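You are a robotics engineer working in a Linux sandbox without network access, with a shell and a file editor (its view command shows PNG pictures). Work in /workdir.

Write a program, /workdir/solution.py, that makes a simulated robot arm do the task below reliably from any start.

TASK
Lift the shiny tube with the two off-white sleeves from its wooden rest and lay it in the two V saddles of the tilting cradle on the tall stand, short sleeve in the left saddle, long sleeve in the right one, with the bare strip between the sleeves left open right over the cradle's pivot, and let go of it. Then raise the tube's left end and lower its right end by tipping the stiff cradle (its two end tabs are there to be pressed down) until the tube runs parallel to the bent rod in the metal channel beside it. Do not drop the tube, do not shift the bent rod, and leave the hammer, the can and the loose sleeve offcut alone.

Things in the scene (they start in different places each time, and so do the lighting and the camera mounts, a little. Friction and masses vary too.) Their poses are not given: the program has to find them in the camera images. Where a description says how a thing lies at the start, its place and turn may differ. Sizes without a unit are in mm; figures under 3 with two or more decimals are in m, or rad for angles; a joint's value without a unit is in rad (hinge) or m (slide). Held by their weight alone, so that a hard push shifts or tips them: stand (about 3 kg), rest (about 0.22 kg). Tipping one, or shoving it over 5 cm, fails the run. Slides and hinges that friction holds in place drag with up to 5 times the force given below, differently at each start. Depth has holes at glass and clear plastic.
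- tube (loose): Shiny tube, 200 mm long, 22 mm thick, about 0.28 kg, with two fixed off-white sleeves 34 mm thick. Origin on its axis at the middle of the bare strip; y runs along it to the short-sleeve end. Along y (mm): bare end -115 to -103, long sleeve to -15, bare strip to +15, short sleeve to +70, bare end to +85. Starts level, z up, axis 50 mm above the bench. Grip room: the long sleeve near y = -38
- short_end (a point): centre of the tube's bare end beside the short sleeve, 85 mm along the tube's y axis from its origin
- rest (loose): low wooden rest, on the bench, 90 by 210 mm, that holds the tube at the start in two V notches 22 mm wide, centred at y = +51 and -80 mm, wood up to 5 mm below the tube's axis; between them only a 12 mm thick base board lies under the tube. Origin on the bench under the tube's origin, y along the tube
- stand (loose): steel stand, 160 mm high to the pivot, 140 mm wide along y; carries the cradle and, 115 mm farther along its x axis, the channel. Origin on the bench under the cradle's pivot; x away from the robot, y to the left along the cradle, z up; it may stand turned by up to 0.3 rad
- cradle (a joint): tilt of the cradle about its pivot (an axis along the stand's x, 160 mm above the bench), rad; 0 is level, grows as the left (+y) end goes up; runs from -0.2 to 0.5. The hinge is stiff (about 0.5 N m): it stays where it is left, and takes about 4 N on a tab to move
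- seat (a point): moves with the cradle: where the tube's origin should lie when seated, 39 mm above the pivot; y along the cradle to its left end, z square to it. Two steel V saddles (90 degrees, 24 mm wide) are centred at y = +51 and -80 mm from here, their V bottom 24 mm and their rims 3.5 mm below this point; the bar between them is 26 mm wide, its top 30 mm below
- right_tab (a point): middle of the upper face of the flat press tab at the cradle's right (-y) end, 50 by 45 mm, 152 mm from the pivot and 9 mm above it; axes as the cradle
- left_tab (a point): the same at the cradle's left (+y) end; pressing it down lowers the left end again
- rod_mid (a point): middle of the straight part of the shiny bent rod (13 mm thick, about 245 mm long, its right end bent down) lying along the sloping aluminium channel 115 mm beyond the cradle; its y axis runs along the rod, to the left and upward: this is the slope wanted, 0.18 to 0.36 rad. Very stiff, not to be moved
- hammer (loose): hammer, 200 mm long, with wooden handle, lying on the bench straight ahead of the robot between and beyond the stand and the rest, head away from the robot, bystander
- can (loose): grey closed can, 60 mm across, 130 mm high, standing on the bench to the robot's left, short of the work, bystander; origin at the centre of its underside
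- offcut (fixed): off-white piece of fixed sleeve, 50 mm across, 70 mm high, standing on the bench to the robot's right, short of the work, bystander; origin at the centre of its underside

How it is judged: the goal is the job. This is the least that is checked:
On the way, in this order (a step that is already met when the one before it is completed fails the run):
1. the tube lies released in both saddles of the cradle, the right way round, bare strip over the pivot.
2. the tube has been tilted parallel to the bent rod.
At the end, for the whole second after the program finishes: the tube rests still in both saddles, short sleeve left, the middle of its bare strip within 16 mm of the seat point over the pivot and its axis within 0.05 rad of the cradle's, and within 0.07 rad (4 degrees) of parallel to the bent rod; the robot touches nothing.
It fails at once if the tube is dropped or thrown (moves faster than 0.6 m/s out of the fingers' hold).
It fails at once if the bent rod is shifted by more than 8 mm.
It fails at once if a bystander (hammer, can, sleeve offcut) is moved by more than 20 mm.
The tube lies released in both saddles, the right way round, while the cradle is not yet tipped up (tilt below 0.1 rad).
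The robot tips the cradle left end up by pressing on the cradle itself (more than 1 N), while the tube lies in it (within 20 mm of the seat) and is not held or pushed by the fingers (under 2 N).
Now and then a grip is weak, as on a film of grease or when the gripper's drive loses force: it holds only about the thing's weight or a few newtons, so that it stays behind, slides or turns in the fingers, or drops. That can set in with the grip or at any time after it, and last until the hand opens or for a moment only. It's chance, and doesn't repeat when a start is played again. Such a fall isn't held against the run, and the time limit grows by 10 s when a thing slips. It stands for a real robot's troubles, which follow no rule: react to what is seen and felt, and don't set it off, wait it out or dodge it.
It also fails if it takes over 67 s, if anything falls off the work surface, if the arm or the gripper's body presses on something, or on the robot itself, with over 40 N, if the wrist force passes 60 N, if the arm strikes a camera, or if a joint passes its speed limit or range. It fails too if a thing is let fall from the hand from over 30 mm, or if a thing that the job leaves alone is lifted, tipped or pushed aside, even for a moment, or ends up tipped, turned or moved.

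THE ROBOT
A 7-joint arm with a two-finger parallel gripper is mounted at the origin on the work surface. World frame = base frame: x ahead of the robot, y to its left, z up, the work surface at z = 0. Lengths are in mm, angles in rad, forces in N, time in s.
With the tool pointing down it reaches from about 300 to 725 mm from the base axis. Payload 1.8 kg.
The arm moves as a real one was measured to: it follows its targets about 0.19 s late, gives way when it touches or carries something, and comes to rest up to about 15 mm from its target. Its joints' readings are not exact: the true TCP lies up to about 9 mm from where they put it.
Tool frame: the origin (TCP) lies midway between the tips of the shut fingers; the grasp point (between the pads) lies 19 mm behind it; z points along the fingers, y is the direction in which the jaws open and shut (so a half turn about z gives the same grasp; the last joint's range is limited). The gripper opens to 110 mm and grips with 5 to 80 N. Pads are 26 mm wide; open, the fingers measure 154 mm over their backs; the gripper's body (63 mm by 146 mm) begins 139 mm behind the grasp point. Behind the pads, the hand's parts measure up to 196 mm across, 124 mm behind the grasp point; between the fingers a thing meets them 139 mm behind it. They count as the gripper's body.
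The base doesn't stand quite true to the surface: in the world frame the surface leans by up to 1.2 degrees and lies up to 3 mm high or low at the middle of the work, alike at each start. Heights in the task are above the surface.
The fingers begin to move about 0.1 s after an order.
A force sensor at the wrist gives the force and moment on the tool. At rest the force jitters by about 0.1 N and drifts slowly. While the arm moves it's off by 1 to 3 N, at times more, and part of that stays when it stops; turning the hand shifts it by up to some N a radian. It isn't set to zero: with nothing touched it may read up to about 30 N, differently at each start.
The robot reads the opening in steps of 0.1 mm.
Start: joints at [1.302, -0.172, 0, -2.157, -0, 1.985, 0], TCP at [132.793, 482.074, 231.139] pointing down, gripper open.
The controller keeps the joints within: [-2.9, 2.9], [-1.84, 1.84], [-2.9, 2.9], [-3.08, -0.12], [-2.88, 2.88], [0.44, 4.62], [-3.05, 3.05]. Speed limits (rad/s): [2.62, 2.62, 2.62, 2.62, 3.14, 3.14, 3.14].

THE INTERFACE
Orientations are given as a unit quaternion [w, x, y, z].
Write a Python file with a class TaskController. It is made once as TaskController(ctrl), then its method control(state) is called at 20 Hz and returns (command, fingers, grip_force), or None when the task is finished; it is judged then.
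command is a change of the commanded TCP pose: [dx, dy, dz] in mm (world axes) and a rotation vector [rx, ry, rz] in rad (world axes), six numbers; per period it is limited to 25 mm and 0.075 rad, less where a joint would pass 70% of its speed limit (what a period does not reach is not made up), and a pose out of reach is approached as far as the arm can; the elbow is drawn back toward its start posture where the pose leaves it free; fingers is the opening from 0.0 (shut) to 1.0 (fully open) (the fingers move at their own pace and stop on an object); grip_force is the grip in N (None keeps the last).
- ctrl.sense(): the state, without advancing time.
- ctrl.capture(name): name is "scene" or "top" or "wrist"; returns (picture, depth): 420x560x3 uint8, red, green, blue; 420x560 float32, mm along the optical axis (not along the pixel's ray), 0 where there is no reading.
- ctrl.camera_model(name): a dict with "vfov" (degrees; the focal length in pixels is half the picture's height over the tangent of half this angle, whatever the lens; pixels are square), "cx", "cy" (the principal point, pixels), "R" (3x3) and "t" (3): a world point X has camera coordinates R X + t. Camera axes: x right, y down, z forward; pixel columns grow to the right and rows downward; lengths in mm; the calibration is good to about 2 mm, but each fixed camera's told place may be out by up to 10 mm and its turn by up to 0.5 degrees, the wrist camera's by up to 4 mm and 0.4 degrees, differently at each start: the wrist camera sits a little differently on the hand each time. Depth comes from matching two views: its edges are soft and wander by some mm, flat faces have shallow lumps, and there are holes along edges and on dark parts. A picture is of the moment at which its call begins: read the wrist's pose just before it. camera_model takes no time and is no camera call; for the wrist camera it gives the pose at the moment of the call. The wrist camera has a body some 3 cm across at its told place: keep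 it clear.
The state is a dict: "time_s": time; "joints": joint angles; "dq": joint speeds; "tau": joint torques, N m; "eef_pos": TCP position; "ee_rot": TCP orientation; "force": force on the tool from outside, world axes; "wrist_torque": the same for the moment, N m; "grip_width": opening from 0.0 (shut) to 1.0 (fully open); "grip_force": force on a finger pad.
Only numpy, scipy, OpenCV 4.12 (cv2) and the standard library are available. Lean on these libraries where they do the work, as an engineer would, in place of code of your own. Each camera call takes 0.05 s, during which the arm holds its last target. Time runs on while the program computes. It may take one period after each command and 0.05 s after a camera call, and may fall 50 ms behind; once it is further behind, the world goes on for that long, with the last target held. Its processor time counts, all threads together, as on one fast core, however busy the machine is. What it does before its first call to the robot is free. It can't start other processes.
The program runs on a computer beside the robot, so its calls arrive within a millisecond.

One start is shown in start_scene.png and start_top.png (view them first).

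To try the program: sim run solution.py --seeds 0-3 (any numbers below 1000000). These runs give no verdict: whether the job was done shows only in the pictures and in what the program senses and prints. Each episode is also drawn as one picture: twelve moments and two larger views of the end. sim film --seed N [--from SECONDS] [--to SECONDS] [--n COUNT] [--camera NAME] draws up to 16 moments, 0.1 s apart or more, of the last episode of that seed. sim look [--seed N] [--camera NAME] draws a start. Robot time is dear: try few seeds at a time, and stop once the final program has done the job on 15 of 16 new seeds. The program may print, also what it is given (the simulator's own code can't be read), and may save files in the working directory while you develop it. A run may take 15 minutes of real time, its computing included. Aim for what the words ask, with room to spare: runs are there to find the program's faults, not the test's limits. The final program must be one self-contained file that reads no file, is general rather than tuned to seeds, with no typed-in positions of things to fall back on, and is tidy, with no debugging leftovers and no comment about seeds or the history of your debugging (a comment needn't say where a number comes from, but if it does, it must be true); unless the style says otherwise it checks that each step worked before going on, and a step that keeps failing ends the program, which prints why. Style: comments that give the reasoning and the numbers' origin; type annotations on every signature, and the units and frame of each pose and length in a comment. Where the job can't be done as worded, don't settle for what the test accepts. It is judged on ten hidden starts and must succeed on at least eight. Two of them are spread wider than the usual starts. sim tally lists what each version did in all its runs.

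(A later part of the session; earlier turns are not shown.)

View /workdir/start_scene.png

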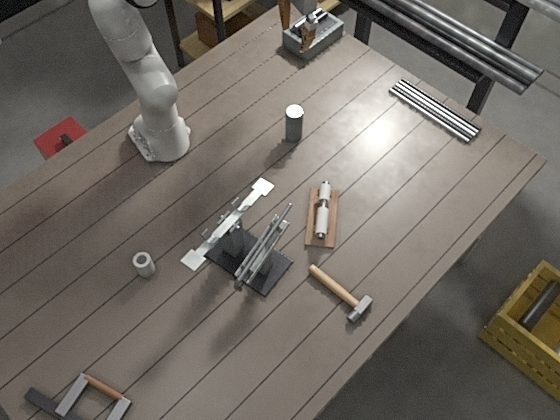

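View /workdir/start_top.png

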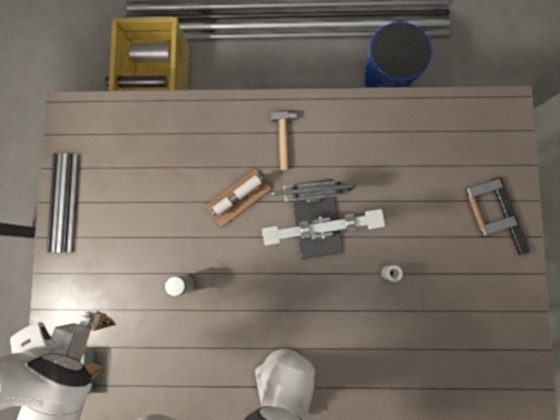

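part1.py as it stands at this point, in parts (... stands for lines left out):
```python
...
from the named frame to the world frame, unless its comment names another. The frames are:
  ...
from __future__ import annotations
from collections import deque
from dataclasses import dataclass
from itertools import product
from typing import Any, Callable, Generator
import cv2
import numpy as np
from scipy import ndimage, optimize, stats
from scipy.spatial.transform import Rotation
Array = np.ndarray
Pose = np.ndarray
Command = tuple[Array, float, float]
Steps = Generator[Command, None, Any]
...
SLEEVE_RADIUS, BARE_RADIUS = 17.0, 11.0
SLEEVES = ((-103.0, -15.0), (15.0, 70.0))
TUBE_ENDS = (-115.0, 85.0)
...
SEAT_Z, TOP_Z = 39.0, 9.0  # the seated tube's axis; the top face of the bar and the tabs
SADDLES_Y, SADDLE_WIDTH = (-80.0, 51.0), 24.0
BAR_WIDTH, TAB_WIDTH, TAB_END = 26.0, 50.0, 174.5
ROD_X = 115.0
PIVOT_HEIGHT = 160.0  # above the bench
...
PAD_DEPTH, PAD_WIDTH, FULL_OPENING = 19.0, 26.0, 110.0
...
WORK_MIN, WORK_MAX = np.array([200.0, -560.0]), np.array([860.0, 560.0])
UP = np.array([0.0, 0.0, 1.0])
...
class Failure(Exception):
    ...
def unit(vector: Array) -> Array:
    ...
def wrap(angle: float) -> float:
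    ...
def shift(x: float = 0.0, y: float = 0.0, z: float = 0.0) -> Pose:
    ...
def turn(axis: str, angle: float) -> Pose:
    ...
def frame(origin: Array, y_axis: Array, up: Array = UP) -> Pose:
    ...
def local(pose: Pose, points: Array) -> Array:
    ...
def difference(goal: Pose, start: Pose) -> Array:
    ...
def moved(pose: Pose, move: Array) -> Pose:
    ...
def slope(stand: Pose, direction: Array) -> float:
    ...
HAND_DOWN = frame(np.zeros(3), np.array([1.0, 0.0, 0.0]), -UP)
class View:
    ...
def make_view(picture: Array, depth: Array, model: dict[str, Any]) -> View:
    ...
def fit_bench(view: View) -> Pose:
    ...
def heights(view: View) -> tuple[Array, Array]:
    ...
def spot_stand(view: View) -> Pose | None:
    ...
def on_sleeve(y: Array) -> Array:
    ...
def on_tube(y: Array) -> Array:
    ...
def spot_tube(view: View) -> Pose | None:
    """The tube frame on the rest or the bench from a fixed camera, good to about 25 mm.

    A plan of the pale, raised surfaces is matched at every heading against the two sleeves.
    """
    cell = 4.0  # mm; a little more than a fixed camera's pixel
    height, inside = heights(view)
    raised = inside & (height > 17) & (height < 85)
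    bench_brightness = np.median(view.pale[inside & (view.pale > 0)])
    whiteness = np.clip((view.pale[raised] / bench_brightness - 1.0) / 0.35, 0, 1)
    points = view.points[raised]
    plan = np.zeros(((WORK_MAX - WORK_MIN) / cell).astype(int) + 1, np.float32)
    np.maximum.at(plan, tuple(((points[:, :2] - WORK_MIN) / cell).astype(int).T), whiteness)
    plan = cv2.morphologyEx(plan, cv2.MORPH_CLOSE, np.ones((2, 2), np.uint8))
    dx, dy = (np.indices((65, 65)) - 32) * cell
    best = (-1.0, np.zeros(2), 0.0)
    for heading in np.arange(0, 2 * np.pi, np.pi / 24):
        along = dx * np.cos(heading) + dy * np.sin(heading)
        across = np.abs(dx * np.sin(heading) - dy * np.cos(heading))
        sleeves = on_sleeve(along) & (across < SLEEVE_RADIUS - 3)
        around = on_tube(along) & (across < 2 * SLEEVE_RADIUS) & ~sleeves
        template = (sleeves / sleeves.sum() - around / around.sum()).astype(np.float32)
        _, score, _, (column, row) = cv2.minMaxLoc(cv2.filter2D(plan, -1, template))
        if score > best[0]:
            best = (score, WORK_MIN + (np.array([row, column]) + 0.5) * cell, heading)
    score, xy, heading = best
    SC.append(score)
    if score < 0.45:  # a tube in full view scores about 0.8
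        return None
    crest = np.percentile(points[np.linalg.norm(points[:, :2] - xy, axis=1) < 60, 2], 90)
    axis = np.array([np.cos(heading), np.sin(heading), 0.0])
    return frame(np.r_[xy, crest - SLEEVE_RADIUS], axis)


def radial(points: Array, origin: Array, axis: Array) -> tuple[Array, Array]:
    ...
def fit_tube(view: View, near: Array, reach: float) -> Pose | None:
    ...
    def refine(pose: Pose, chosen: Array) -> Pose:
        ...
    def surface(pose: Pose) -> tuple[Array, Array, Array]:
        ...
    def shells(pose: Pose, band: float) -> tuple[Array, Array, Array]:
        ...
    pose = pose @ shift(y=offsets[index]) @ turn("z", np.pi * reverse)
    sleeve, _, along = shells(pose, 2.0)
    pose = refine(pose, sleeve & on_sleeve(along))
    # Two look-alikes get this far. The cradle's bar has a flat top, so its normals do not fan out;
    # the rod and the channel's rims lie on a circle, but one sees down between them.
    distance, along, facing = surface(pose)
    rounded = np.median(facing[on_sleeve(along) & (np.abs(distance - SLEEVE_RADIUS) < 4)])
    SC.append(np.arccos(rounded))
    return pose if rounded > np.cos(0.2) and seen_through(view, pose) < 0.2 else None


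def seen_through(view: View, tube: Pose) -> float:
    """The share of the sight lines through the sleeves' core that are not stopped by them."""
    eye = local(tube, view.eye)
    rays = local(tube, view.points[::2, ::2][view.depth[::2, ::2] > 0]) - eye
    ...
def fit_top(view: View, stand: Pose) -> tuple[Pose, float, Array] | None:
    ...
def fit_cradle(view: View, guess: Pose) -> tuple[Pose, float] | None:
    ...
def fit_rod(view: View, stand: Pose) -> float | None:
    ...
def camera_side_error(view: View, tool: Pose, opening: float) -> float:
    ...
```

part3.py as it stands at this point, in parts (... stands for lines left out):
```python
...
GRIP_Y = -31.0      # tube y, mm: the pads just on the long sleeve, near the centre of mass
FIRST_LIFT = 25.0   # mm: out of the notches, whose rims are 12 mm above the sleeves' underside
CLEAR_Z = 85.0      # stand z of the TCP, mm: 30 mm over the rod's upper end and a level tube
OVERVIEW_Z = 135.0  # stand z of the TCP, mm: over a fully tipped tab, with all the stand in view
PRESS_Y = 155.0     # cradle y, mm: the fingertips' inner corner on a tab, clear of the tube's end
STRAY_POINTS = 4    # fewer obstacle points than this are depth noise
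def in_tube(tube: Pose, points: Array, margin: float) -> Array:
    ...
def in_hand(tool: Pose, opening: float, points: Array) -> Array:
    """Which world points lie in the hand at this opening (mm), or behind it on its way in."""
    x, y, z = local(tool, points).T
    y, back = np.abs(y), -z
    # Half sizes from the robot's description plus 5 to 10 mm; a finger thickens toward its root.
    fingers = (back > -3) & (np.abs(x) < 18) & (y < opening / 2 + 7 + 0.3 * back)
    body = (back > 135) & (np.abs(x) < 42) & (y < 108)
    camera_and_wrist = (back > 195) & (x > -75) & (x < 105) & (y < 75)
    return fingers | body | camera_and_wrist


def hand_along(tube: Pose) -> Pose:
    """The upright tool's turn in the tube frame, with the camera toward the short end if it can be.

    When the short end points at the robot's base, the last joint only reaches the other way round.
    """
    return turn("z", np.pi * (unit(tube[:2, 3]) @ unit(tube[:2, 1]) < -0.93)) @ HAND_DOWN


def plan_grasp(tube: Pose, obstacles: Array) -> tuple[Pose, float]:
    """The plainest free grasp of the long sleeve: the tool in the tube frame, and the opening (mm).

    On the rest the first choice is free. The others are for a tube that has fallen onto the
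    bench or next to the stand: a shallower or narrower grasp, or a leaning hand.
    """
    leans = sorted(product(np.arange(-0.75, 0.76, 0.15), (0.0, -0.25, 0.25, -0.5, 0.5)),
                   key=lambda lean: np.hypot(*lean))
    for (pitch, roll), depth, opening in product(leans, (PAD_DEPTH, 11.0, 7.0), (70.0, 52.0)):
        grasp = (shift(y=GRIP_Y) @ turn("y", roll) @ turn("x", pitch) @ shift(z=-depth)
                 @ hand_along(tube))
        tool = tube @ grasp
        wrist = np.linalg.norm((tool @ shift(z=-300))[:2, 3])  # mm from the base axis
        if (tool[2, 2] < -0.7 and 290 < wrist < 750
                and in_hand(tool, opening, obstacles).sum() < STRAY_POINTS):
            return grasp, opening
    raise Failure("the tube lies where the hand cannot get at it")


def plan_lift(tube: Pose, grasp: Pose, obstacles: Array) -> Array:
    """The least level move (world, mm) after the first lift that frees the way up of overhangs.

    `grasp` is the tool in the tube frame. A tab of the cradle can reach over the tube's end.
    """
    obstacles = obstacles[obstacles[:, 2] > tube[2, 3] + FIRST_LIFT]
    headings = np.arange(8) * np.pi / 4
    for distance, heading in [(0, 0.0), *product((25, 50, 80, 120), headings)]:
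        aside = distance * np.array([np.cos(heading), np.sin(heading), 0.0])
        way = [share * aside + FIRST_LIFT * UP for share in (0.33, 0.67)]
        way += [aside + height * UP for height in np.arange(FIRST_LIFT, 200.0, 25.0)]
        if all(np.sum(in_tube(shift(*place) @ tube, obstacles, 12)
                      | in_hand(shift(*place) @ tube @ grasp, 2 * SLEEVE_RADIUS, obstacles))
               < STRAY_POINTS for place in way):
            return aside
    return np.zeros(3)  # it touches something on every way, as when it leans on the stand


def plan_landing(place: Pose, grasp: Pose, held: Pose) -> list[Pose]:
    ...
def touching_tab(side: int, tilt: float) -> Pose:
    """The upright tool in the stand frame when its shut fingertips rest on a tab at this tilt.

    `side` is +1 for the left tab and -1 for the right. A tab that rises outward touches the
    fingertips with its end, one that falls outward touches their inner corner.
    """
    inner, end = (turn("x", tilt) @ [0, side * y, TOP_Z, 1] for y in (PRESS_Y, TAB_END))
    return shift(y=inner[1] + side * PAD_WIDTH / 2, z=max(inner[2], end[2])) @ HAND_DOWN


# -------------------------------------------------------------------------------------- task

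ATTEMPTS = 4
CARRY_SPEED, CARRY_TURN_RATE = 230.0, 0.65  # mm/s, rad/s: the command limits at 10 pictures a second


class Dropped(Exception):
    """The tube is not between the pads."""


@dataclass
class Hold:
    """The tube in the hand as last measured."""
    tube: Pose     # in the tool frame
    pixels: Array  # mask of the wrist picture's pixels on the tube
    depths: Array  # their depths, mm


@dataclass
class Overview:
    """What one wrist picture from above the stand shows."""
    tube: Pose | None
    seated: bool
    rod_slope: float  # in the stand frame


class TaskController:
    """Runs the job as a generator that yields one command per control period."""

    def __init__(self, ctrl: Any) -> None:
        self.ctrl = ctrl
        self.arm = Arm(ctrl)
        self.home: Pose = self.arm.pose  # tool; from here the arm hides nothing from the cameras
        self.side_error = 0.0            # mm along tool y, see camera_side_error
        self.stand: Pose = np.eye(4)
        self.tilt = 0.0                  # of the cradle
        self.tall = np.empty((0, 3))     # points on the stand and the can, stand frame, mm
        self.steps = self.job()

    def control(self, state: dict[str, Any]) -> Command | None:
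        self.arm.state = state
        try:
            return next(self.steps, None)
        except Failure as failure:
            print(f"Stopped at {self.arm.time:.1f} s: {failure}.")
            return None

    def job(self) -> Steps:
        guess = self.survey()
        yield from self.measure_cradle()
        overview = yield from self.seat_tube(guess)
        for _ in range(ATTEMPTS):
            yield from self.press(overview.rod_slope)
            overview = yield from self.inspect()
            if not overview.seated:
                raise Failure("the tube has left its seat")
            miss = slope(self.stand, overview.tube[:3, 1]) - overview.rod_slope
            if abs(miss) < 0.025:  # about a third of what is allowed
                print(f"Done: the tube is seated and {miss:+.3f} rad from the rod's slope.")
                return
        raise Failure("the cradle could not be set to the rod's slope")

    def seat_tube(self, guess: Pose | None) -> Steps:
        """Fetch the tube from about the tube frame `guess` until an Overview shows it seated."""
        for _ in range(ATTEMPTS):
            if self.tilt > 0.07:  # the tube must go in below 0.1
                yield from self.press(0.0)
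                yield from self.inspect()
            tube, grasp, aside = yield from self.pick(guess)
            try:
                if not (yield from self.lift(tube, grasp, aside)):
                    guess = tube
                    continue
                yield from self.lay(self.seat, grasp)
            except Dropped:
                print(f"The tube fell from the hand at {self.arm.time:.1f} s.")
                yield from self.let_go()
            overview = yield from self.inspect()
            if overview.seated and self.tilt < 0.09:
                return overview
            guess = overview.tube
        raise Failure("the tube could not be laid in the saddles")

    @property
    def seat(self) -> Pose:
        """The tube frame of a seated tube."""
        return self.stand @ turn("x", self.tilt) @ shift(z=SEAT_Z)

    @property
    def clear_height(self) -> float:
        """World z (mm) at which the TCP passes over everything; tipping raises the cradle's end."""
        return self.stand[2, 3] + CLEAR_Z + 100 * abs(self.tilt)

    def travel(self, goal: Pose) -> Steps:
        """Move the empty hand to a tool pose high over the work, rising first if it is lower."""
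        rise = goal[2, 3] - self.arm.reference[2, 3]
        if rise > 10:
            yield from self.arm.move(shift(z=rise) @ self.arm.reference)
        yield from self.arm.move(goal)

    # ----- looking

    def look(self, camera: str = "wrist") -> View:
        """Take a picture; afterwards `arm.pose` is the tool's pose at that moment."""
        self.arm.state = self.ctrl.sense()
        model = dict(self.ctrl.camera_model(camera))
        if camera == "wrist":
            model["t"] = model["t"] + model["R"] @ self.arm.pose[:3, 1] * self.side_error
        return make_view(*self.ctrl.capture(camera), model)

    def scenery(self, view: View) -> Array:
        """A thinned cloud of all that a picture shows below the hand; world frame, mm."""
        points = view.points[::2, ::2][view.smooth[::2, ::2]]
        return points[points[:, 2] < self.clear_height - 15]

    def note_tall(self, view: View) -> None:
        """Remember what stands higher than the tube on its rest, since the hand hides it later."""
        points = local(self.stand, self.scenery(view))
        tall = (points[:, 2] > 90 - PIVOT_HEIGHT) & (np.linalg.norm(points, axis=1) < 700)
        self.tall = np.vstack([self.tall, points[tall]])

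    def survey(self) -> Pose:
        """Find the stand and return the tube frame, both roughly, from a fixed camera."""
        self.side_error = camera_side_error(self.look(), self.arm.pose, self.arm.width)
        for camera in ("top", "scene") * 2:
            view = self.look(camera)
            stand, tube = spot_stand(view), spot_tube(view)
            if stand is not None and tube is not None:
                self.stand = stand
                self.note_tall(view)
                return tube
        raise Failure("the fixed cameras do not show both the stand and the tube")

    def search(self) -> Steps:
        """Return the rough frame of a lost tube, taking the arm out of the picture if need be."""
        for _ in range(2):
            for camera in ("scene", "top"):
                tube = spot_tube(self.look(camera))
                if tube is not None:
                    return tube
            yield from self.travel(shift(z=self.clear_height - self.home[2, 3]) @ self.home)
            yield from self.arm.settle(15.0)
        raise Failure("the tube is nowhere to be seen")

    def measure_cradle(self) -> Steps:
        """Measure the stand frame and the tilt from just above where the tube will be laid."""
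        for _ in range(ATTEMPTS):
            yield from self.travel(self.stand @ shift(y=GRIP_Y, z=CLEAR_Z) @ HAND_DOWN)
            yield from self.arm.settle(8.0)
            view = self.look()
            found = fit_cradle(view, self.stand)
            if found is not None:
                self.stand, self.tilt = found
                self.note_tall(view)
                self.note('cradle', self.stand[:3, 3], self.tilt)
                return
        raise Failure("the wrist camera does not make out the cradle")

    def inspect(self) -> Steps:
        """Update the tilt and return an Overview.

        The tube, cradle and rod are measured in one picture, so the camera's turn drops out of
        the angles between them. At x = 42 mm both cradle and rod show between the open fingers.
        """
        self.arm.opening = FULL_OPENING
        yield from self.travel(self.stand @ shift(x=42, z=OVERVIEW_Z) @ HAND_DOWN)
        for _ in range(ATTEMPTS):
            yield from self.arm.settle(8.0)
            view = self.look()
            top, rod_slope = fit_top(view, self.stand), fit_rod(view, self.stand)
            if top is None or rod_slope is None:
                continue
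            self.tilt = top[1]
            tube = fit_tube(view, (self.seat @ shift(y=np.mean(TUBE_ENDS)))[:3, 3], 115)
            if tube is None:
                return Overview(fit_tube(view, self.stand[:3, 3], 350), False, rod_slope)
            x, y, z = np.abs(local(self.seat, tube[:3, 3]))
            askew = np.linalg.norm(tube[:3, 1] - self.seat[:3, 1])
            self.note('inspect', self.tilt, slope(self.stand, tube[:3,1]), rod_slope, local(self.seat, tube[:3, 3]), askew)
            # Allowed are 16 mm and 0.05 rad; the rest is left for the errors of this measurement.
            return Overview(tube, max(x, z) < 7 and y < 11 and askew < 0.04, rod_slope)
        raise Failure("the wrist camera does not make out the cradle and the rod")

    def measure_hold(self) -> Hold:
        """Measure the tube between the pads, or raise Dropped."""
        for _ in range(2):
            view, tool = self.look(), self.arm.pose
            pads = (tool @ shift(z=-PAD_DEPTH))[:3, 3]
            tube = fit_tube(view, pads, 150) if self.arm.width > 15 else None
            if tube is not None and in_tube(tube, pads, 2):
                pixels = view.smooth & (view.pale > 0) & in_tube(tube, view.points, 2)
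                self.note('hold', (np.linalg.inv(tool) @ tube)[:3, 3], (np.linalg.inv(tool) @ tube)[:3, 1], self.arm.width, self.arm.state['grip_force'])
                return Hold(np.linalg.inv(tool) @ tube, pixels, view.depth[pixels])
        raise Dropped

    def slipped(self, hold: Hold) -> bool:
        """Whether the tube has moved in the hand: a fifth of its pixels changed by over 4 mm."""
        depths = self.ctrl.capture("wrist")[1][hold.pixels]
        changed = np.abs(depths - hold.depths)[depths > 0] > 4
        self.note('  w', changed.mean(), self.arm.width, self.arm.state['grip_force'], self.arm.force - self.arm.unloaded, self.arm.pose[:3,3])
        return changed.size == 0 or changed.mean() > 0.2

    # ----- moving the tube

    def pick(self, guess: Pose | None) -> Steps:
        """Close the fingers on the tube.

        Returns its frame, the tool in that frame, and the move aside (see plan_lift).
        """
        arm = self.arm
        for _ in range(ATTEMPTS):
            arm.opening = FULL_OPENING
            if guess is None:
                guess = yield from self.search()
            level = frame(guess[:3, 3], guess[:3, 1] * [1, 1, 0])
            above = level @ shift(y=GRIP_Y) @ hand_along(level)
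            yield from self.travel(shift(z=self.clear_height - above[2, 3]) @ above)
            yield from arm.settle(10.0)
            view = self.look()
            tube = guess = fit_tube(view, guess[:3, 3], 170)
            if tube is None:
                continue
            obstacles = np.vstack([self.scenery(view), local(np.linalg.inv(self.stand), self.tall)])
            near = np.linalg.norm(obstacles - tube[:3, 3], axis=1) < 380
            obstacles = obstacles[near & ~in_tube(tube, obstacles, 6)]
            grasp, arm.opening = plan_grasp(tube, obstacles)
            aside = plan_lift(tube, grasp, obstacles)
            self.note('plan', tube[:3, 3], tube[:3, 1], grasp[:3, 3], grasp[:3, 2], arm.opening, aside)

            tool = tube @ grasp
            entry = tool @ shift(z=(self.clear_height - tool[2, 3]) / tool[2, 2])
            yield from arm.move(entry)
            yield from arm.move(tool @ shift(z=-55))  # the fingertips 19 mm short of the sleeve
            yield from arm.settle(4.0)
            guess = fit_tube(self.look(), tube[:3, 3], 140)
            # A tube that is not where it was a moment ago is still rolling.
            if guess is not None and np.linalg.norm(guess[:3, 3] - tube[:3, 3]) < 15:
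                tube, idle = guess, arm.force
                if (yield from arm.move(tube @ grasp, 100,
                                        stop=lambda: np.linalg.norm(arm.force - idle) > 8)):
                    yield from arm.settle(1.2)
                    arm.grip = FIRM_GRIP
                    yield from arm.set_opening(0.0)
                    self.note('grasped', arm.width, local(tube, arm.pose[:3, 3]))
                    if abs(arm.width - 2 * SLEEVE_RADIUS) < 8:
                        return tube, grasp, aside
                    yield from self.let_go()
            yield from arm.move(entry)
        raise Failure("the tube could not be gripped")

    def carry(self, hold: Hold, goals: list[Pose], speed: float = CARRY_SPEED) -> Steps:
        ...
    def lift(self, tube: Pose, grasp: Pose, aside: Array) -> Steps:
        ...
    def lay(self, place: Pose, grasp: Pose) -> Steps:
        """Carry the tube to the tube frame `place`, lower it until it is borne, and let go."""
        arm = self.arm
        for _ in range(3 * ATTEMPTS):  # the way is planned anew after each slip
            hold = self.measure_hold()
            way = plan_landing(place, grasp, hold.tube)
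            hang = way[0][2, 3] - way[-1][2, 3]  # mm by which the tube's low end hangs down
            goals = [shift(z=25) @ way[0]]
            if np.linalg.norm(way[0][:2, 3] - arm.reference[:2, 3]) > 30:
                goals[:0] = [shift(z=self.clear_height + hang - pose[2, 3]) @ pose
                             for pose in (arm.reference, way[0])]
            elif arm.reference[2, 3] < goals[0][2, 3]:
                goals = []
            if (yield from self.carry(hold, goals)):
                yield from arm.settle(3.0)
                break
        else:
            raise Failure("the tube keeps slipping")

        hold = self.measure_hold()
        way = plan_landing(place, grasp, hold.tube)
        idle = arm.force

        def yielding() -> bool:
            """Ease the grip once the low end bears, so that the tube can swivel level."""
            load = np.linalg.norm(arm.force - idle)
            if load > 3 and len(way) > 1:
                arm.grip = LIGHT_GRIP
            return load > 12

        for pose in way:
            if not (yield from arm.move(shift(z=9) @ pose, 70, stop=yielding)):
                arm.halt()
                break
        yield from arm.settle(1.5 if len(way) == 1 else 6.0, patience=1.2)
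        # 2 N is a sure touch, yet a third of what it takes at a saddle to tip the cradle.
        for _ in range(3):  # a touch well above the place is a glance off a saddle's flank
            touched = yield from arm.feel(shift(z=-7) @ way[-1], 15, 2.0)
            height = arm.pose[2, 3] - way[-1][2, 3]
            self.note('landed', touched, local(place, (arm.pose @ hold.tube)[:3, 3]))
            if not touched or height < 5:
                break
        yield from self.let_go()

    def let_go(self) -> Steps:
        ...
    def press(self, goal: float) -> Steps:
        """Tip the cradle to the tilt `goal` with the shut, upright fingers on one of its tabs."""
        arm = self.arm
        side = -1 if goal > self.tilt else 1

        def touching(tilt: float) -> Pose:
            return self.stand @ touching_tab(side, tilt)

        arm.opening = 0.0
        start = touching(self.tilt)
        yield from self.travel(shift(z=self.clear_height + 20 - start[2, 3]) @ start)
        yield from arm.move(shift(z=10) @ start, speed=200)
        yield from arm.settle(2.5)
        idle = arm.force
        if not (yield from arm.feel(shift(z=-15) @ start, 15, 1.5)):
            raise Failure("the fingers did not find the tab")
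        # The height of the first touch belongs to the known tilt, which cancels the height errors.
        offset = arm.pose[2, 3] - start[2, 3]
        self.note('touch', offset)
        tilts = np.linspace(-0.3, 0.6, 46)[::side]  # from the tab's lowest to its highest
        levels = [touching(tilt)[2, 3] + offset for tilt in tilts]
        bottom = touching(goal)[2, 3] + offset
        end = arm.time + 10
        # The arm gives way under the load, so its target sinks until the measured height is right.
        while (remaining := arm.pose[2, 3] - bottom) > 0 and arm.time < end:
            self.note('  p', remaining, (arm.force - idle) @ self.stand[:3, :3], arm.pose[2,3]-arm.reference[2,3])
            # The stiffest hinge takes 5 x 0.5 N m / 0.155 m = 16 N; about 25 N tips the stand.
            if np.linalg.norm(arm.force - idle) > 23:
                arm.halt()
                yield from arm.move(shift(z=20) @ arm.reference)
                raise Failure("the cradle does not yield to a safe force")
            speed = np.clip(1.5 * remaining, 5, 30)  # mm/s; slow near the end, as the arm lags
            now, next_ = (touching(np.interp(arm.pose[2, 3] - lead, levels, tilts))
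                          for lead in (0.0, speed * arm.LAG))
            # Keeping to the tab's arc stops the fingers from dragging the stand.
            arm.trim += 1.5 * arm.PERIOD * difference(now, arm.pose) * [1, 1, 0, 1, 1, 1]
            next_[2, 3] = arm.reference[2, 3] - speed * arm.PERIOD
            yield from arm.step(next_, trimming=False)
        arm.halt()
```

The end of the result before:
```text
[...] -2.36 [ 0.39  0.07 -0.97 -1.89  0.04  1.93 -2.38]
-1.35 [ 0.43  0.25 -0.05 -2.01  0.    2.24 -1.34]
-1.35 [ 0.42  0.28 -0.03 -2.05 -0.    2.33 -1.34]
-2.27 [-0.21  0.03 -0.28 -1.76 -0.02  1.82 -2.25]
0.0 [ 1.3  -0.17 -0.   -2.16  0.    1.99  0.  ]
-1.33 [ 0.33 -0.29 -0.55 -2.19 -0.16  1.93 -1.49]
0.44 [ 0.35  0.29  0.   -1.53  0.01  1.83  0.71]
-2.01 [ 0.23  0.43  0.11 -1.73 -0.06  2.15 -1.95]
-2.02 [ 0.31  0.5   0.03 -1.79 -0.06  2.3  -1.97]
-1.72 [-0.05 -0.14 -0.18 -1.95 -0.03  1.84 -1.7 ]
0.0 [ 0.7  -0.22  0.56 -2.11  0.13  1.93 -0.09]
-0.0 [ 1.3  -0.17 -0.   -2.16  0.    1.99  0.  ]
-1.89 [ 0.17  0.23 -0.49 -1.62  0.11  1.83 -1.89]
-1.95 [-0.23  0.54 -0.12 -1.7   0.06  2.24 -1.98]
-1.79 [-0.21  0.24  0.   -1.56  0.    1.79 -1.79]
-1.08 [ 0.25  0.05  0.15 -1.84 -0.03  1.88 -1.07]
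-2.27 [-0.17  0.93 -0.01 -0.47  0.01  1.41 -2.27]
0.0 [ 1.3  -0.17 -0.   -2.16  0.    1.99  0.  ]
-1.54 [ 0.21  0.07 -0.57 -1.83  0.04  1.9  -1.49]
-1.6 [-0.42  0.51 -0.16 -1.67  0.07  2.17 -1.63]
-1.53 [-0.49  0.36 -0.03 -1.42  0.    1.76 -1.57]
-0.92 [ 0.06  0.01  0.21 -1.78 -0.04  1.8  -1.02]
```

```bash
cd /workdir; python3 - <<'E'
s=open('/workdir/part1.py').read()
s=s.replace("    SC.append(np.arccos(rounded))\n","    SC.append(np.arccos(rounded))\n").replace("    return pose if rounded > np.cos(0.2)","    # Measured: a tube's normals miss by up to 0.14 rad, the bar's by 0.22 or more.\n    return pose if rounded > np.cos(0.18)")
s=s.replace('''    """The tube frame on the rest or the bench from a fixed camera, good to about 25 mm.

    A plan of the pale, raised surfaces is matched at every heading against the two sleeves.
''','''    """The tube frame on the rest or the bench from a fixed camera, good to about 35 mm.

    A plan of the pale, raised surfaces is matched at every heading against the two sleeves.
    A glint on the bare strip can swap the ends, so the way round is left to the wrist camera.
''')
open('/workdir/part1.py','w').write(s)
s=open('/workdir/part3.py').read()
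s=s.replace("< -0.93))","< -0.96))")
s=s.replace("fingers = (back > -3) & (np.abs(x) < 18)","fingers = (back > -3) & (np.abs(x) < 16)").replace("plus 5 to 10 mm","plus 3 to 10 mm")
s=s.replace('''    for (pitch, roll), depth, opening in product(leans, (PAD_DEPTH, 11.0, 7.0), (70.0, 52.0)):
''','''    for (pitch, roll), shallow, opening in product(leans, (False, True), (70.0, 52.0)):
        # A shallow grasp keeps the fingertips' lower corner 6 mm above a sleeve's underside.
        depth = (11.0 - PAD_WIDTH / 2 * abs(np.sin(pitch))) if shallow else PAD_DEPTH
''').replace("290 < wrist < 750","290 < wrist < 745").replace("(25, 50, 80, 120)","(25, 50, 80, 120, 170)")
s=s.replace('''            level = frame(guess[:3, 3], guess[:3, 1] * [1, 1, 0])
            above = level @ shift(y=GRIP_Y) @ hand_along(level)
            yield''','''            # Look with the camera to the robot's left, and from well within the arm's reach.
            leftward = np.copysign(1.0, np.cross(guess[:3, 3], guess[:3, 1])[2])
            level = frame(guess[:3, 3], guess[:3, 1] * [leftward, leftward, 0])
            above = level @ shift(y=GRIP_Y) @ hand_along(level)
            radius = np.linalg.norm(above[:2, 3])
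            above[:2, 3] *= np.clip(radius, 330, 710) / radius
            yield''')
s=s.replace('''    depths: Array  # their depths, mm
''','''    depths: Array  # their depths, mm
    squeeze: float  # the force on a pad, N
''').replace('''    tube: Pose     # in the tool frame
    pixels: Array  # mask of the wrist picture's pixels on the tube
    depths: Array  # their''','''    tube: Pose      # in the tool frame
    pixels: Array   # mask of the wrist picture's pixels on the tube
    depths: Array   # their''')
a=s.index("    def measure_hold"); b=s.index("    # ----- moving the tube")
s=s[:a]+'''    def measure_hold(self) -> Hold:
        """Measure the tube between the pads, or raise Dropped if the fingers have shut on nothing."""
        for _ in range(ATTEMPTS):
            view, tool = self.look(), self.arm.pose
            pads = (tool @ shift(z=-PAD_DEPTH))[:3, 3]
            tube = fit_tube(view, pads, 150)
            if self.arm.width < 15 or (tube is not None and not in_tube(tube, pads, 8)):
                raise Dropped
            if tube is not None:
                break
        else:
            # Gripped but not recognised: seen end on, hanging from the pads by its heavier side.
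            tube = shift(*pads) @ frame(np.zeros(3), tool[:3, 0] * 0.15 - UP) @ shift(y=-GRIP_Y)
            self.note('HANG')
        pixels = view.smooth & (view.pale > 0) & in_tube(tube, view.points, 2)
        held = np.linalg.inv(tool) @ tube
        self.note('hold', held[:3, 3], held[:3, 1], self.arm.width, self.arm.state['grip_force'])
        return Hold(held, pixels, view.depth[pixels], self.arm.state["grip_force"])

    def slipped(self, hold: Hold) -> bool:
        """Whether the grip has lost half its force, or a fifth of the tube's pixels moved 4 mm."""
        depths = self.ctrl.capture("wrist")[1][hold.pixels]
        changed = np.abs(depths - hold.depths)[depths > 0] > 4
        self.note('  w', changed.mean(), self.arm.width, self.arm.state['grip_force'], self.arm.force - self.arm.unloaded, self.arm.pose[:3,3])
        return (self.arm.state["grip_force"] < hold.squeeze / 2 or self.arm.width < 15
                or changed.sum() > 0.2 * changed.size)

'''+s[b:]
s=s.replace('''        for pose in way:
            if not''','''        for pose in way:
            if len(way) == 1 and arm.reference[2, 3] < pose[2, 3] + 9:
                break
            if not''')
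open('/workdir/part3.py','w').write(s)
E
cat > inj_swivel.py <<'E'

GRIP_Y=-52.
_B2=TaskController
class TaskController(_B2):
    _t=None; _done=False
    def inject(s,r):
        global GRIP_Y
        a=s.arm; k=int(s.stand[0,3])
        if s._t is None and a.opening==0 and 25<a.width<36 and a.pose[2,3]>90:
            s._t=a.time+(0 if k%2 else 1.8); print('inject at',s._t)
        if s._t is not None and not s._done and s._t<a.time:
            if a.opening>0: s._done=True; GRIP_Y=-31.
            else: return r[0],0.0,5.0
        return r
E
cat part1.py part2.py part3.py dbg.py inj_swivel.py > dev.py; rm data/r*.pk; sim run dev.py --seeds 14-15
```

```text
seed 14: ran (55.03 s, 0.28 s of it while the program computed)
  peaks (forces smoothed over 0.04 s; joint_speed as a share of its limit): {'wrist_N': 6.56, 'joint_speed': 0.43}
  printed:
    4.15 cradle [ 473.499 -284.88   163.645] 0.018
    6.40 plan [540.518 245.833  54.767] [-0.157  0.987 -0.019] [  0. -52. -19.] [ 0.  0. -1.] 70.000 [0. 0. 0.]
    10.55 grasped 30.645 [ -0.582 -52.365 -18.087]
    10.55 hold [ 54.634   0.102 -17.88 ] [ 1.     0.002 -0.001] 30.645 50.012
    inject at 11.9583
    The tube slipped in the fingers at 12.2 s.
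    12.21 hold [51.825  0.118  2.44 ] [0.944 0.    0.329] 32.508 5.002
    The tube slipped in the fingers at 12.2 s.
    12.31 hold [22.032 -0.127 42.895] [ 0.418 -0.002  0.908] 32.715 5.001
    The tube slipped in the fingers at 12.3 s.
    12.56 HANG
    12.56 hold [ 8.302 -0.907 32.325] [ 0.16  -0.017  0.987] 32.612 5.003
    The tube slipped in the fingers at 12.7 s.
    12.81 hold [20.192  0.005 72.032] [ 0.298 -0.004  0.955] 32.508 4.993
    The tube slipped in the fingers at 13.0 s.
    13.16 HANG
    13.16 hold [ 8.461 -0.158 32.307] [ 0.163 -0.003  0.987] 32.301 4.998
    18.61 HANG
    18.61 hold [ 8.738 -0.154 32.26 ] [ 0.168 -0.003  0.986] 32.715 5.034
    23.76 landed True [ -0.134 -41.294 -38.068]
    25.66 landed False [ -0.516 -42.164 -58.67 ]
    28.41 plan [543.78  232.495  55.03 ] [-0.143  0.99  -0.016] [  0. -31. -19.] [ 0.  0. -1.] 70.000 [0. 0. 0.]
    32.96 grasped 30.645 [ -0.368 -30.436 -18.602]
    32.96 hold [ 32.701  -0.147 -18.399] [ 1.    -0.002 -0.002] 30.645 50.026
    35.01 hold [ 31.981  -0.075 -18.185] [ 1.    -0.003  0.003] 30.645 49.967
    40.06 hold [ 32.123   0.04  -18.164] [ 1.    -0.002  0.003] 30.645 49.966
    42.61 landed True [1.068 0.69  0.524]
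    44.86 inspect 0.014 0.014 0.252 [ 0.876 -2.738  1.896] 0.008
    48.71 touch -3.890
    53.61 inspect 0.244 0.244 0.248 [ 0.487 -1.691  2.262] 0.001
    Done: the tube is seated and -0.004 rad from the rod's slope.
    data/r473_-284 [0.77 0.12 0.12 0.14 0.14 0.14 0.14 0.13 0.12 0.13 0.13 0.13 0.12 0.13]
seed 15: ran (49.93 s, 0.17 s of it while the program computed)
  peaks (forces smoothed over 0.04 s; joint_speed as a share of its limit): {'wrist_N': 8.02, 'joint_speed': 0.34}
  printed:
    2.60 cradle [526.619 135.164 164.412] 0.051
    4.70 plan [ 588.909 -337.652   56.147] [ 0.517  0.855 -0.023] [  0. -52. -19.] [ 0.  0. -1.] 70.000 [0. 0. 0.]
    9.35 grasped 30.645 [ -0.041 -52.034 -18.747]
    9.35 hold [ 54.382  -0.315 -18.938] [ 1.    -0.001 -0.002] 30.645 50.029
    inject at 12.600000000000001
    11.40 hold [ 55.62   -0.347 -18.318] [ 1.    -0.     0.008] 30.645 49.982
    The tube slipped in the fingers at 12.8 s.
    12.80 hold [52.329 -0.167 -1.302] [ 0.955 -0.     0.296] 32.508 5.002
    The tube slipped in the fingers at 12.8 s.
    12.90 hold [27.579 -0.011 35.71 ] [0.5   0.    0.866] 32.715 5.006
    The tube slipped in the fingers at 12.9 s.
    13.15 HANG
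    13.15 hold [ 7.579  0.958 32.436] [0.146 0.018 0.989] 32.819 5.000
    The tube slipped in the fingers at 13.3 s.
    13.50 HANG
    13.50 hold [ 7.612  0.148 32.44 ] [0.146 0.003 0.989] 32.819 5.000
    19.65 HANG
    19.65 hold [ 6.115 -1.624 32.614] [ 0.118 -0.031  0.993] 32.819 4.995
    25.05 landed True [ -3.014 -44.756 -39.645]
    26.90 landed False [ -3.465 -45.17  -58.257]
    29.70 inspect 0.053 0.051 0.185 [  0.657 -20.03    0.225] 0.002
    30.90 plan [519.828 116.298 202.141] [0.271 0.962 0.032] [  0. -31. -19.] [ 0.  0. -1.] 70.000 [0. 0. 0.]
    33.20 grasped 30.645 [ -0.653 -31.627 -19.057]
    33.20 hold [ 34.186  -0.349 -19.01 ] [ 1.    -0.003 -0.002] 30.645 50.014
    34.45 hold [ 34.244  -0.382 -18.782] [ 1.    -0.002  0.004] 30.645 49.930
    35.65 hold [ 34.501  -0.426 -18.735] [ 1.    -0.002  0.003] 30.645 49.931
    38.25 landed True [-0.96  -0.092  0.457]
    40.65 inspect 0.050 0.050 0.184 [ 0.61  -4.339  0.269] 0.006
    44.50 touch -5.905
    48.50 inspect 0.182 0.183 0.181 [ 0.509 -4.095  0.393] 0.006
    Done: the tube is seated and +0.001 rad from the rod's slope.
    data/r526_135 [0.8  0.11 0.13 0.13 0.14 0.14 0.13 0.12 0.12 0.12 0.14 0.13 0.13 0.13 0.12]
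seed 14 drawn, picture: /workdir/pics/film_30_14.png
seed 15 drawn, picture: /workdir/pics/film_30_15.png
2 run
```

```bash
cd /workdir; sim film --seed 14 --from 13 --to 27 --n 16; sim film --seed 15 --from 18 --to 29 --n 16 --camera wrist; sim tally | tail -3
```

```text
picture: /workdir/pics/part_0_14.png
picture: /workdir/pics/part_1_15.png
version 6, dev.py: 4 runs, on seeds 14-17; peak wrist force 7 N, highest fall 190 mm, largest shift of a thing to be left alone 41 mm
version 7, dev.py: 2 runs, on seeds 14-15; peak wrist force 8 N, highest fall 0 mm, largest shift of a thing to be left alone 3 mm
The program as it stands hasn't run.
```

View /workdir/pics/part_0_14.png

View /workdir/pics/part_1_15.png

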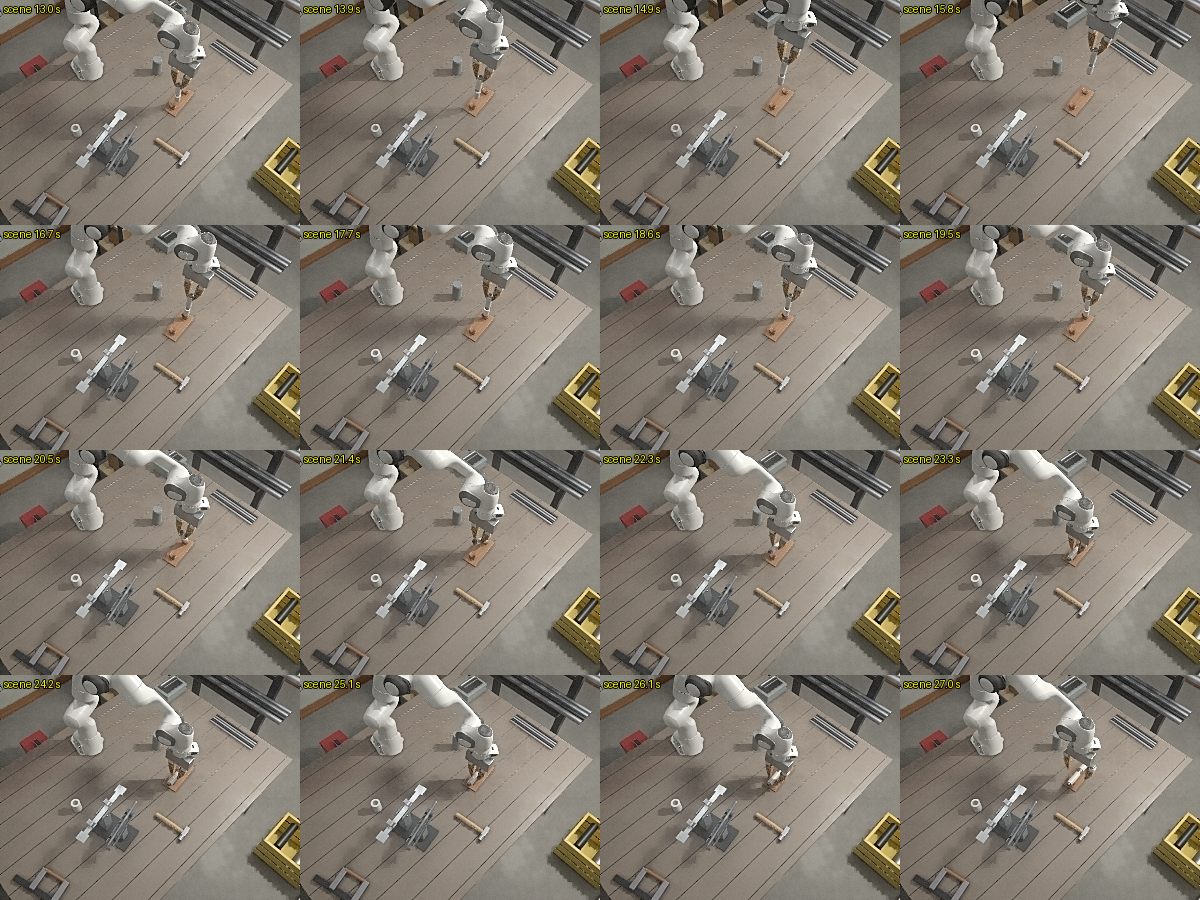

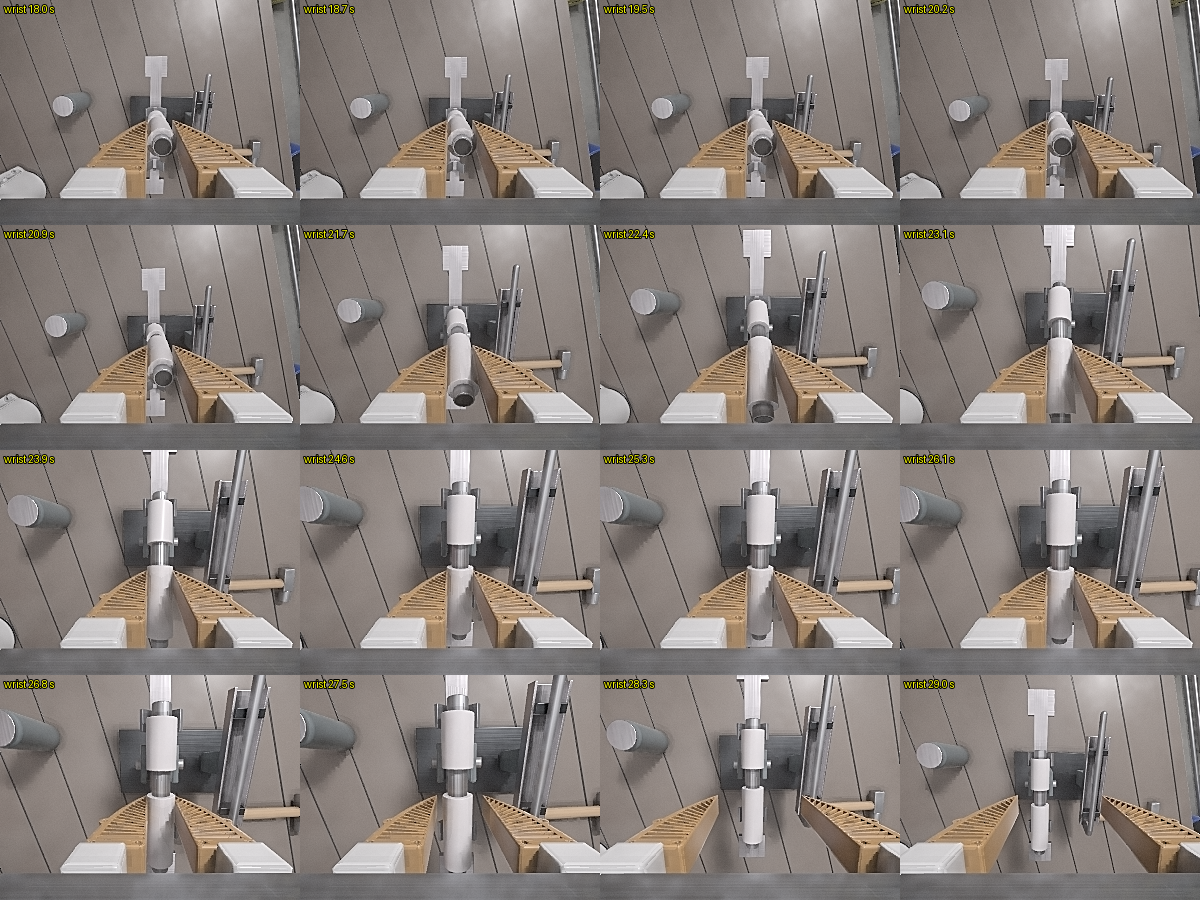

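```bash
cd /workdir; python3 - <<'E'
s=open('/workdir/part3.py').read()
a=s.index("            hang = way[0]"); b=s.index("            if (yield from self.carry(hold, goals)):")
s=s[:a]+'''            hover = shift(z=25) @ way[0]
            if min(np.linalg.norm(pose[:2, 3] - arm.reference[:2, 3]) for pose in way) > 40:
                hang = way[0][2, 3] - way[-1][2, 3]  # mm by which the tube's low end hangs down
                goals = [shift(z=self.clear_height + hang - pose[2, 3]) @ pose
                         for pose in (arm.reference, hover)] + [hover]
            else:
                goals = [hover] if len(way) > 1 or arm.reference[2, 3] > hover[2, 3] else []
'''+s[b:]
a=s.index("            # Keeping to the tab's arc"); b=s.index("            next_[2, 3] =")
s=s[:a]+'''            # Keep to the tab's arc, and give way to any force along the tab (3 mm/s for each N),
            # so that the fingers do not drag the stand.
            load, normal = arm.force - idle, self.stand[:3, :3] @ turn("x", tilt)[:3, 2]
            drift = difference(touching(tilt), arm.pose)
            drift[:3] += 3.0 * (load - (load @ normal) * normal)
            drift[2] = 0.0
            arm.trim += arm.PERIOD * drift
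            next_ = touching(np.interp(arm.pose[2, 3] - speed * arm.LAG, levels, tilts))
'''+s[b:]
s=s.replace('''            now, next_ = (touching(np.interp(arm.pose[2, 3] - lead, levels, tilts))
                          for lead in (0.0, speed * arm.LAG))
''','''            tilt = np.interp(arm.pose[2, 3], levels, tilts)
''').replace("next_","target").replace("shift(z=-15) @ start","shift(z=-20) @ start")
s=s.replace("arm.pose[2,3]-arm.reference[2,3])","arm.pose[2,3]-arm.reference[2,3], local(touching(np.interp(arm.pose[2, 3], levels, tilts)), arm.pose[:3,3]))")
open('/workdir/part3.py','w').write(s)
E
cat > inj_rev.py <<'E'

_B2=TaskController
class TaskController(_B2):
    _first=True
    def press(s,goal):
        if s._first: goal+=0.09; s._first=False
        yield from super().press(goal)
    def pick(s,guess):
        global hand_along
        old=hand_along
        def plan(tube,obs,_p=plan_grasp):
            g,o=_p(tube,obs); return g@turn('z',np.pi),o
        globals()['plan_grasp']=plan
        return (yield from super().pick(guess))
E
cat > inj_bench.py <<'E'

_B2=TaskController
class TaskController(_B2):
    _first=True
    def lay(s,place,grasp):
        if s._first:
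            s._first=False; a=s.arm; side=-np.sign(s.stand[1,3])
            if int(s.stand[0,3])>500:
                p=frame(np.array([400.,-60,s.stand[2,3]-160+21]),np.array([.6,-.8,0]))
                yield from a.move(shift(z=230)@p@grasp); yield from a.move(p@grasp,200); yield from a.settle(2)
            else:
                p=s.stand@shift(y=side*185,z=-160+26)
                q=p@shift(y=side*110)
                g=shift(y=GRIP_Y)@turn('x',-side*0.7)@shift(z=-5)@HAND_DOWN
                yield from a.move(shift(z=230)@q@grasp); yield from a.move(q@grasp,200); yield from a.settle(2)
            yield from a.set_opening(70); yield from a.move(shift(z=230)@a.reference)
            print('left on bench',a.time)
            raise Dropped
        yield from super().lay(place,grasp)
E
rm data/r*.pk; cat part1.py part2.py part3.py dbg.py inj_rev.py > dev.py; sim run dev.py --seeds 10-10; cat part1.py part2.py part3.py dbg.py inj_bench.py > dev.py; sim run dev.py --seeds 14-15; grep '  p' data/r520_148.txt | awk 'NR%5==1'
```

```text
seed 10: ran (42.86 s, 0.21 s of it while the program computed)
  peaks (forces smoothed over 0.04 s; joint_speed as a share of its limit): {'wrist_N': 7.16, 'joint_speed': 0.62}
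  printed:
    2.55 cradle [520.928 148.359 160.131] 0.021
    4.15 plan [ 482.726 -147.068   49.926] [-0.621  0.783 -0.03 ] [  0. -31. -19.] [ 0.  0. -1.] 70.000 [0. 0. 0.]
    11.15 grasped 30.645 [  0.194 -30.779 -18.642]
    11.15 hold [-32.07   -0.238 -18.892] [-1.    -0.002 -0.004] 30.645 49.997
    13.20 hold [-32.239  -0.278 -18.811] [-1.    -0.002 -0.001] 30.645 49.999
    16.85 hold [-32.338  -0.242 -18.777] [-1.    -0.001 -0.   ] 30.645 50.000
    19.45 landed True [-0.543 -0.367 -0.302]
    24.70 inspect 0.018 0.020 0.332 [ 1.012 -6.761 -0.262] 0.002
    28.70 touch -0.709
    34.25 inspect 0.410 0.406 0.328 [ 0.806 -6.638  0.597] 0.004
    37.10 touch 4.007
    41.45 inspect 0.334 0.326 0.331 [ 1.089 -6.121  0.546] 0.009
    Done: the tube is seated and -0.005 rad from the rod's slope.
    data/r520_148 [0.87 0.12 0.11 0.13 0.14 0.13 0.12 0.13 0.12]
seed 10 drawn, picture: /workdir/pics/film_31_10.png
1 run
seed 14: ran (46.39 s, 0.54 s of it while the program computed)
  peaks (forces smoothed over 0.04 s; joint_speed as a share of its limit): {'wrist_N': 6.21, 'joint_speed': 0.39}
  printed:
    3.79 cradle [ 474.343 -284.524  163.873] 0.018
    5.89 plan [540.621 245.927  55.187] [-0.16   0.987 -0.017] [  0. -31. -19.] [ 0.  0. -1.] 70.000 [0. 0. 0.]
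    10.34 grasped 30.645 [ -0.268 -30.791 -18.625]
    10.34 hold [ 32.555  -0.09  -18.373] [ 1.    -0.001 -0.001] 30.645 50.036
    left on bench 17.2417
    The tube fell from the hand at 17.2 s.
    21.81 plan [413.299  -9.165  20.618] [-0.203  0.979 -0.026] [  0.    -32.354  -8.956] [ 0.    -0.149 -0.989] 70.000 [ 0. 25.  0.]
    25.37 grasped 30.645 [  0.12  -32.344  -9.634]
    25.37 hold [ 32.701  -0.192 -13.882] [ 0.988 -0.001 -0.152] 30.645 49.999
    26.48 hold [ 32.621  -0.276 -13.701] [ 0.989 -0.003 -0.147] 30.645 49.997
    31.43 hold [ 32.3    -0.148 -13.563] [ 0.989 -0.003 -0.148] 30.645 49.996
    33.88 landed True [ 2.031 -1.029  0.497]
    36.27 inspect 0.014 0.014 0.251 [ 0.119 -3.254  1.585] 0.006
    40.08 touch -4.229
    44.98 inspect 0.245 0.244 0.247 [-0.404 -2.771  2.061] 0.006
    Done: the tube is seated and -0.003 rad from the rod's slope.
    data/r474_-284 [0.77 0.12 0.12 0.14 0.74 0.12 0.13 0.13 0.13 0.13 0.12 0.12]
seed 15: ran (53.37 s, 0.37 s of it while the program computed)
  peaks (forces smoothed over 0.04 s; joint_speed as a share of its limit): {'wrist_N': 5.28, 'joint_speed': 0.52}
  printed:
    2.60 cradle [526.49  135.54  164.736] 0.051
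    4.75 plan [ 589.014 -337.675   56.733] [ 0.51   0.86  -0.024] [  0. -31. -19.] [ 0.  0. -1.] 70.000 [0. 0. 0.]
    9.40 grasped 30.645 [  0.002 -31.022 -18.774]
    9.40 hold [ 33.267  -0.424 -18.897] [ 1.    -0.002 -0.002] 30.645 50.013
    The tube slipped in the fingers at 9.6 s.
    left on bench 15.6
    The tube stayed behind at 15.6 s.
    21.39 plan [399.121 -72.51   20.1  ] [ 0.602 -0.798  0.04 ] [  0.    -28.885  -6.839] [ 0.     0.296 -0.955] 70.000 [0. 0. 0.]
    30.05 grasped 28.471 [ -0.81  -29.103  -7.011]
    30.05 hold [28.784 -0.141  2.64 ] [ 0.954 -0.002  0.3  ] 28.471 50.000
    32.30 hold [28.944 -0.118  3.132] [ 0.95  -0.001  0.311] 28.471 50.000
    39.00 hold [28.292 -0.296  2.985] [0.95  0.    0.312] 28.471 50.000
    41.40 landed True [-0.125  0.503  0.888]
    44.20 inspect 0.048 0.050 0.183 [ 1.025 -1.417 -0.223] 0.005
    47.75 touch -6.649
    51.95 inspect 0.176 0.177 0.182 [ 0.776 -1.472  0.05 ] 0.001
    Done: the tube is seated and -0.005 rad from the rod's slope.
    data/r526_135 [0.8  0.12 0.12 0.13 0.7  0.13 0.12 0.12 0.13 0.13 0.12 0.12]
seed 14 drawn, picture: /workdir/pics/film_33_14.png
seed 15 drawn, picture: /workdir/pics/film_33_15.png
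2 run
28.70   p 61.489 [-1.213 -0.642  4.732] 0.000 [-0.749 -1.387  0.675]
28.95   p 61.558 [-1.513 -0.382  4.155] 7.569 [-0.801 -1.35   0.677]
29.20   p 60.934 [-1.652 -0.61   5.796] 14.445 [-0.772 -1.395  0.675]
29.45   p 56.506 [-0.892 -0.377  5.783] 17.516 [-0.598 -1.569  0.668]
29.70   p 49.591 [-1.213 -0.442  5.765] 18.102 [-0.394 -1.694  0.662]
29.95   p 41.975 [-1.165 -0.158  6.251] 17.986 [-0.205 -1.805  0.656]
30.20   p 34.400 [-0.641 -0.518  5.836] 17.911 [-0.039 -1.897  0.651]
30.45   p 26.786 [-0.809 -0.681  5.892] 17.797 [ 0.137 -1.979  0.646]
30.70   p 19.119 [-0.73  -0.55   6.222] 17.629 [ 0.295 -2.064  0.641]
30.95   p 11.587 [-0.901 -0.704  5.758] 16.121 [ 0.44  -2.135  0.638]
31.20   p 5.786 [-0.702 -0.841  5.574] 13.717 [ 0.575 -2.21   0.634]
31.45   p 2.588 [-0.791 -1.106  5.439] 12.162 [ 0.68  -2.218  0.632]
31.70   p 0.926 [-0.821 -1.316  5.195] 11.750 [ 0.781 -2.263  0.629]
37.15   p 13.085 [-0.672 -0.206  2.71 ] 0.955 [-0.643  0.768 -3.974]
37.40   p 13.417 [ 0.267 -0.329  1.803] 6.281 [-0.261  0.644 -3.983]
37.65   p 12.697 [-0.594 -0.984  4.538] 10.484 [-0.596  0.786 -3.975]
37.90   p 12.079 [-1.142 -1.192  6.288] 14.546 [-0.699  0.809 -3.974]
38.15   p 9.455 [-0.992 -1.283  6.922] 16.119 [-0.544  0.674 -3.979]
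38.40   p 6.755 [-0.366 -0.894  6.668] 16.519 [-0.332  0.508 -3.986]
38.65   p 5.402 [-0.202 -0.915  6.691] 17.466 [-0.233  0.398 -3.993]
38.90   p 4.755 [ 0.096 -0.571  6.506] 18.735 [-0.213  0.348 -3.994]
39.15   p 3.428 [ 0.274 -0.617  6.911] 19.035 [-0.132  0.298 -3.995]
39.40   p 1.164 [ 0.318 -0.076  6.641] 18.029 [ 0.01   0.174 -4.001]
```

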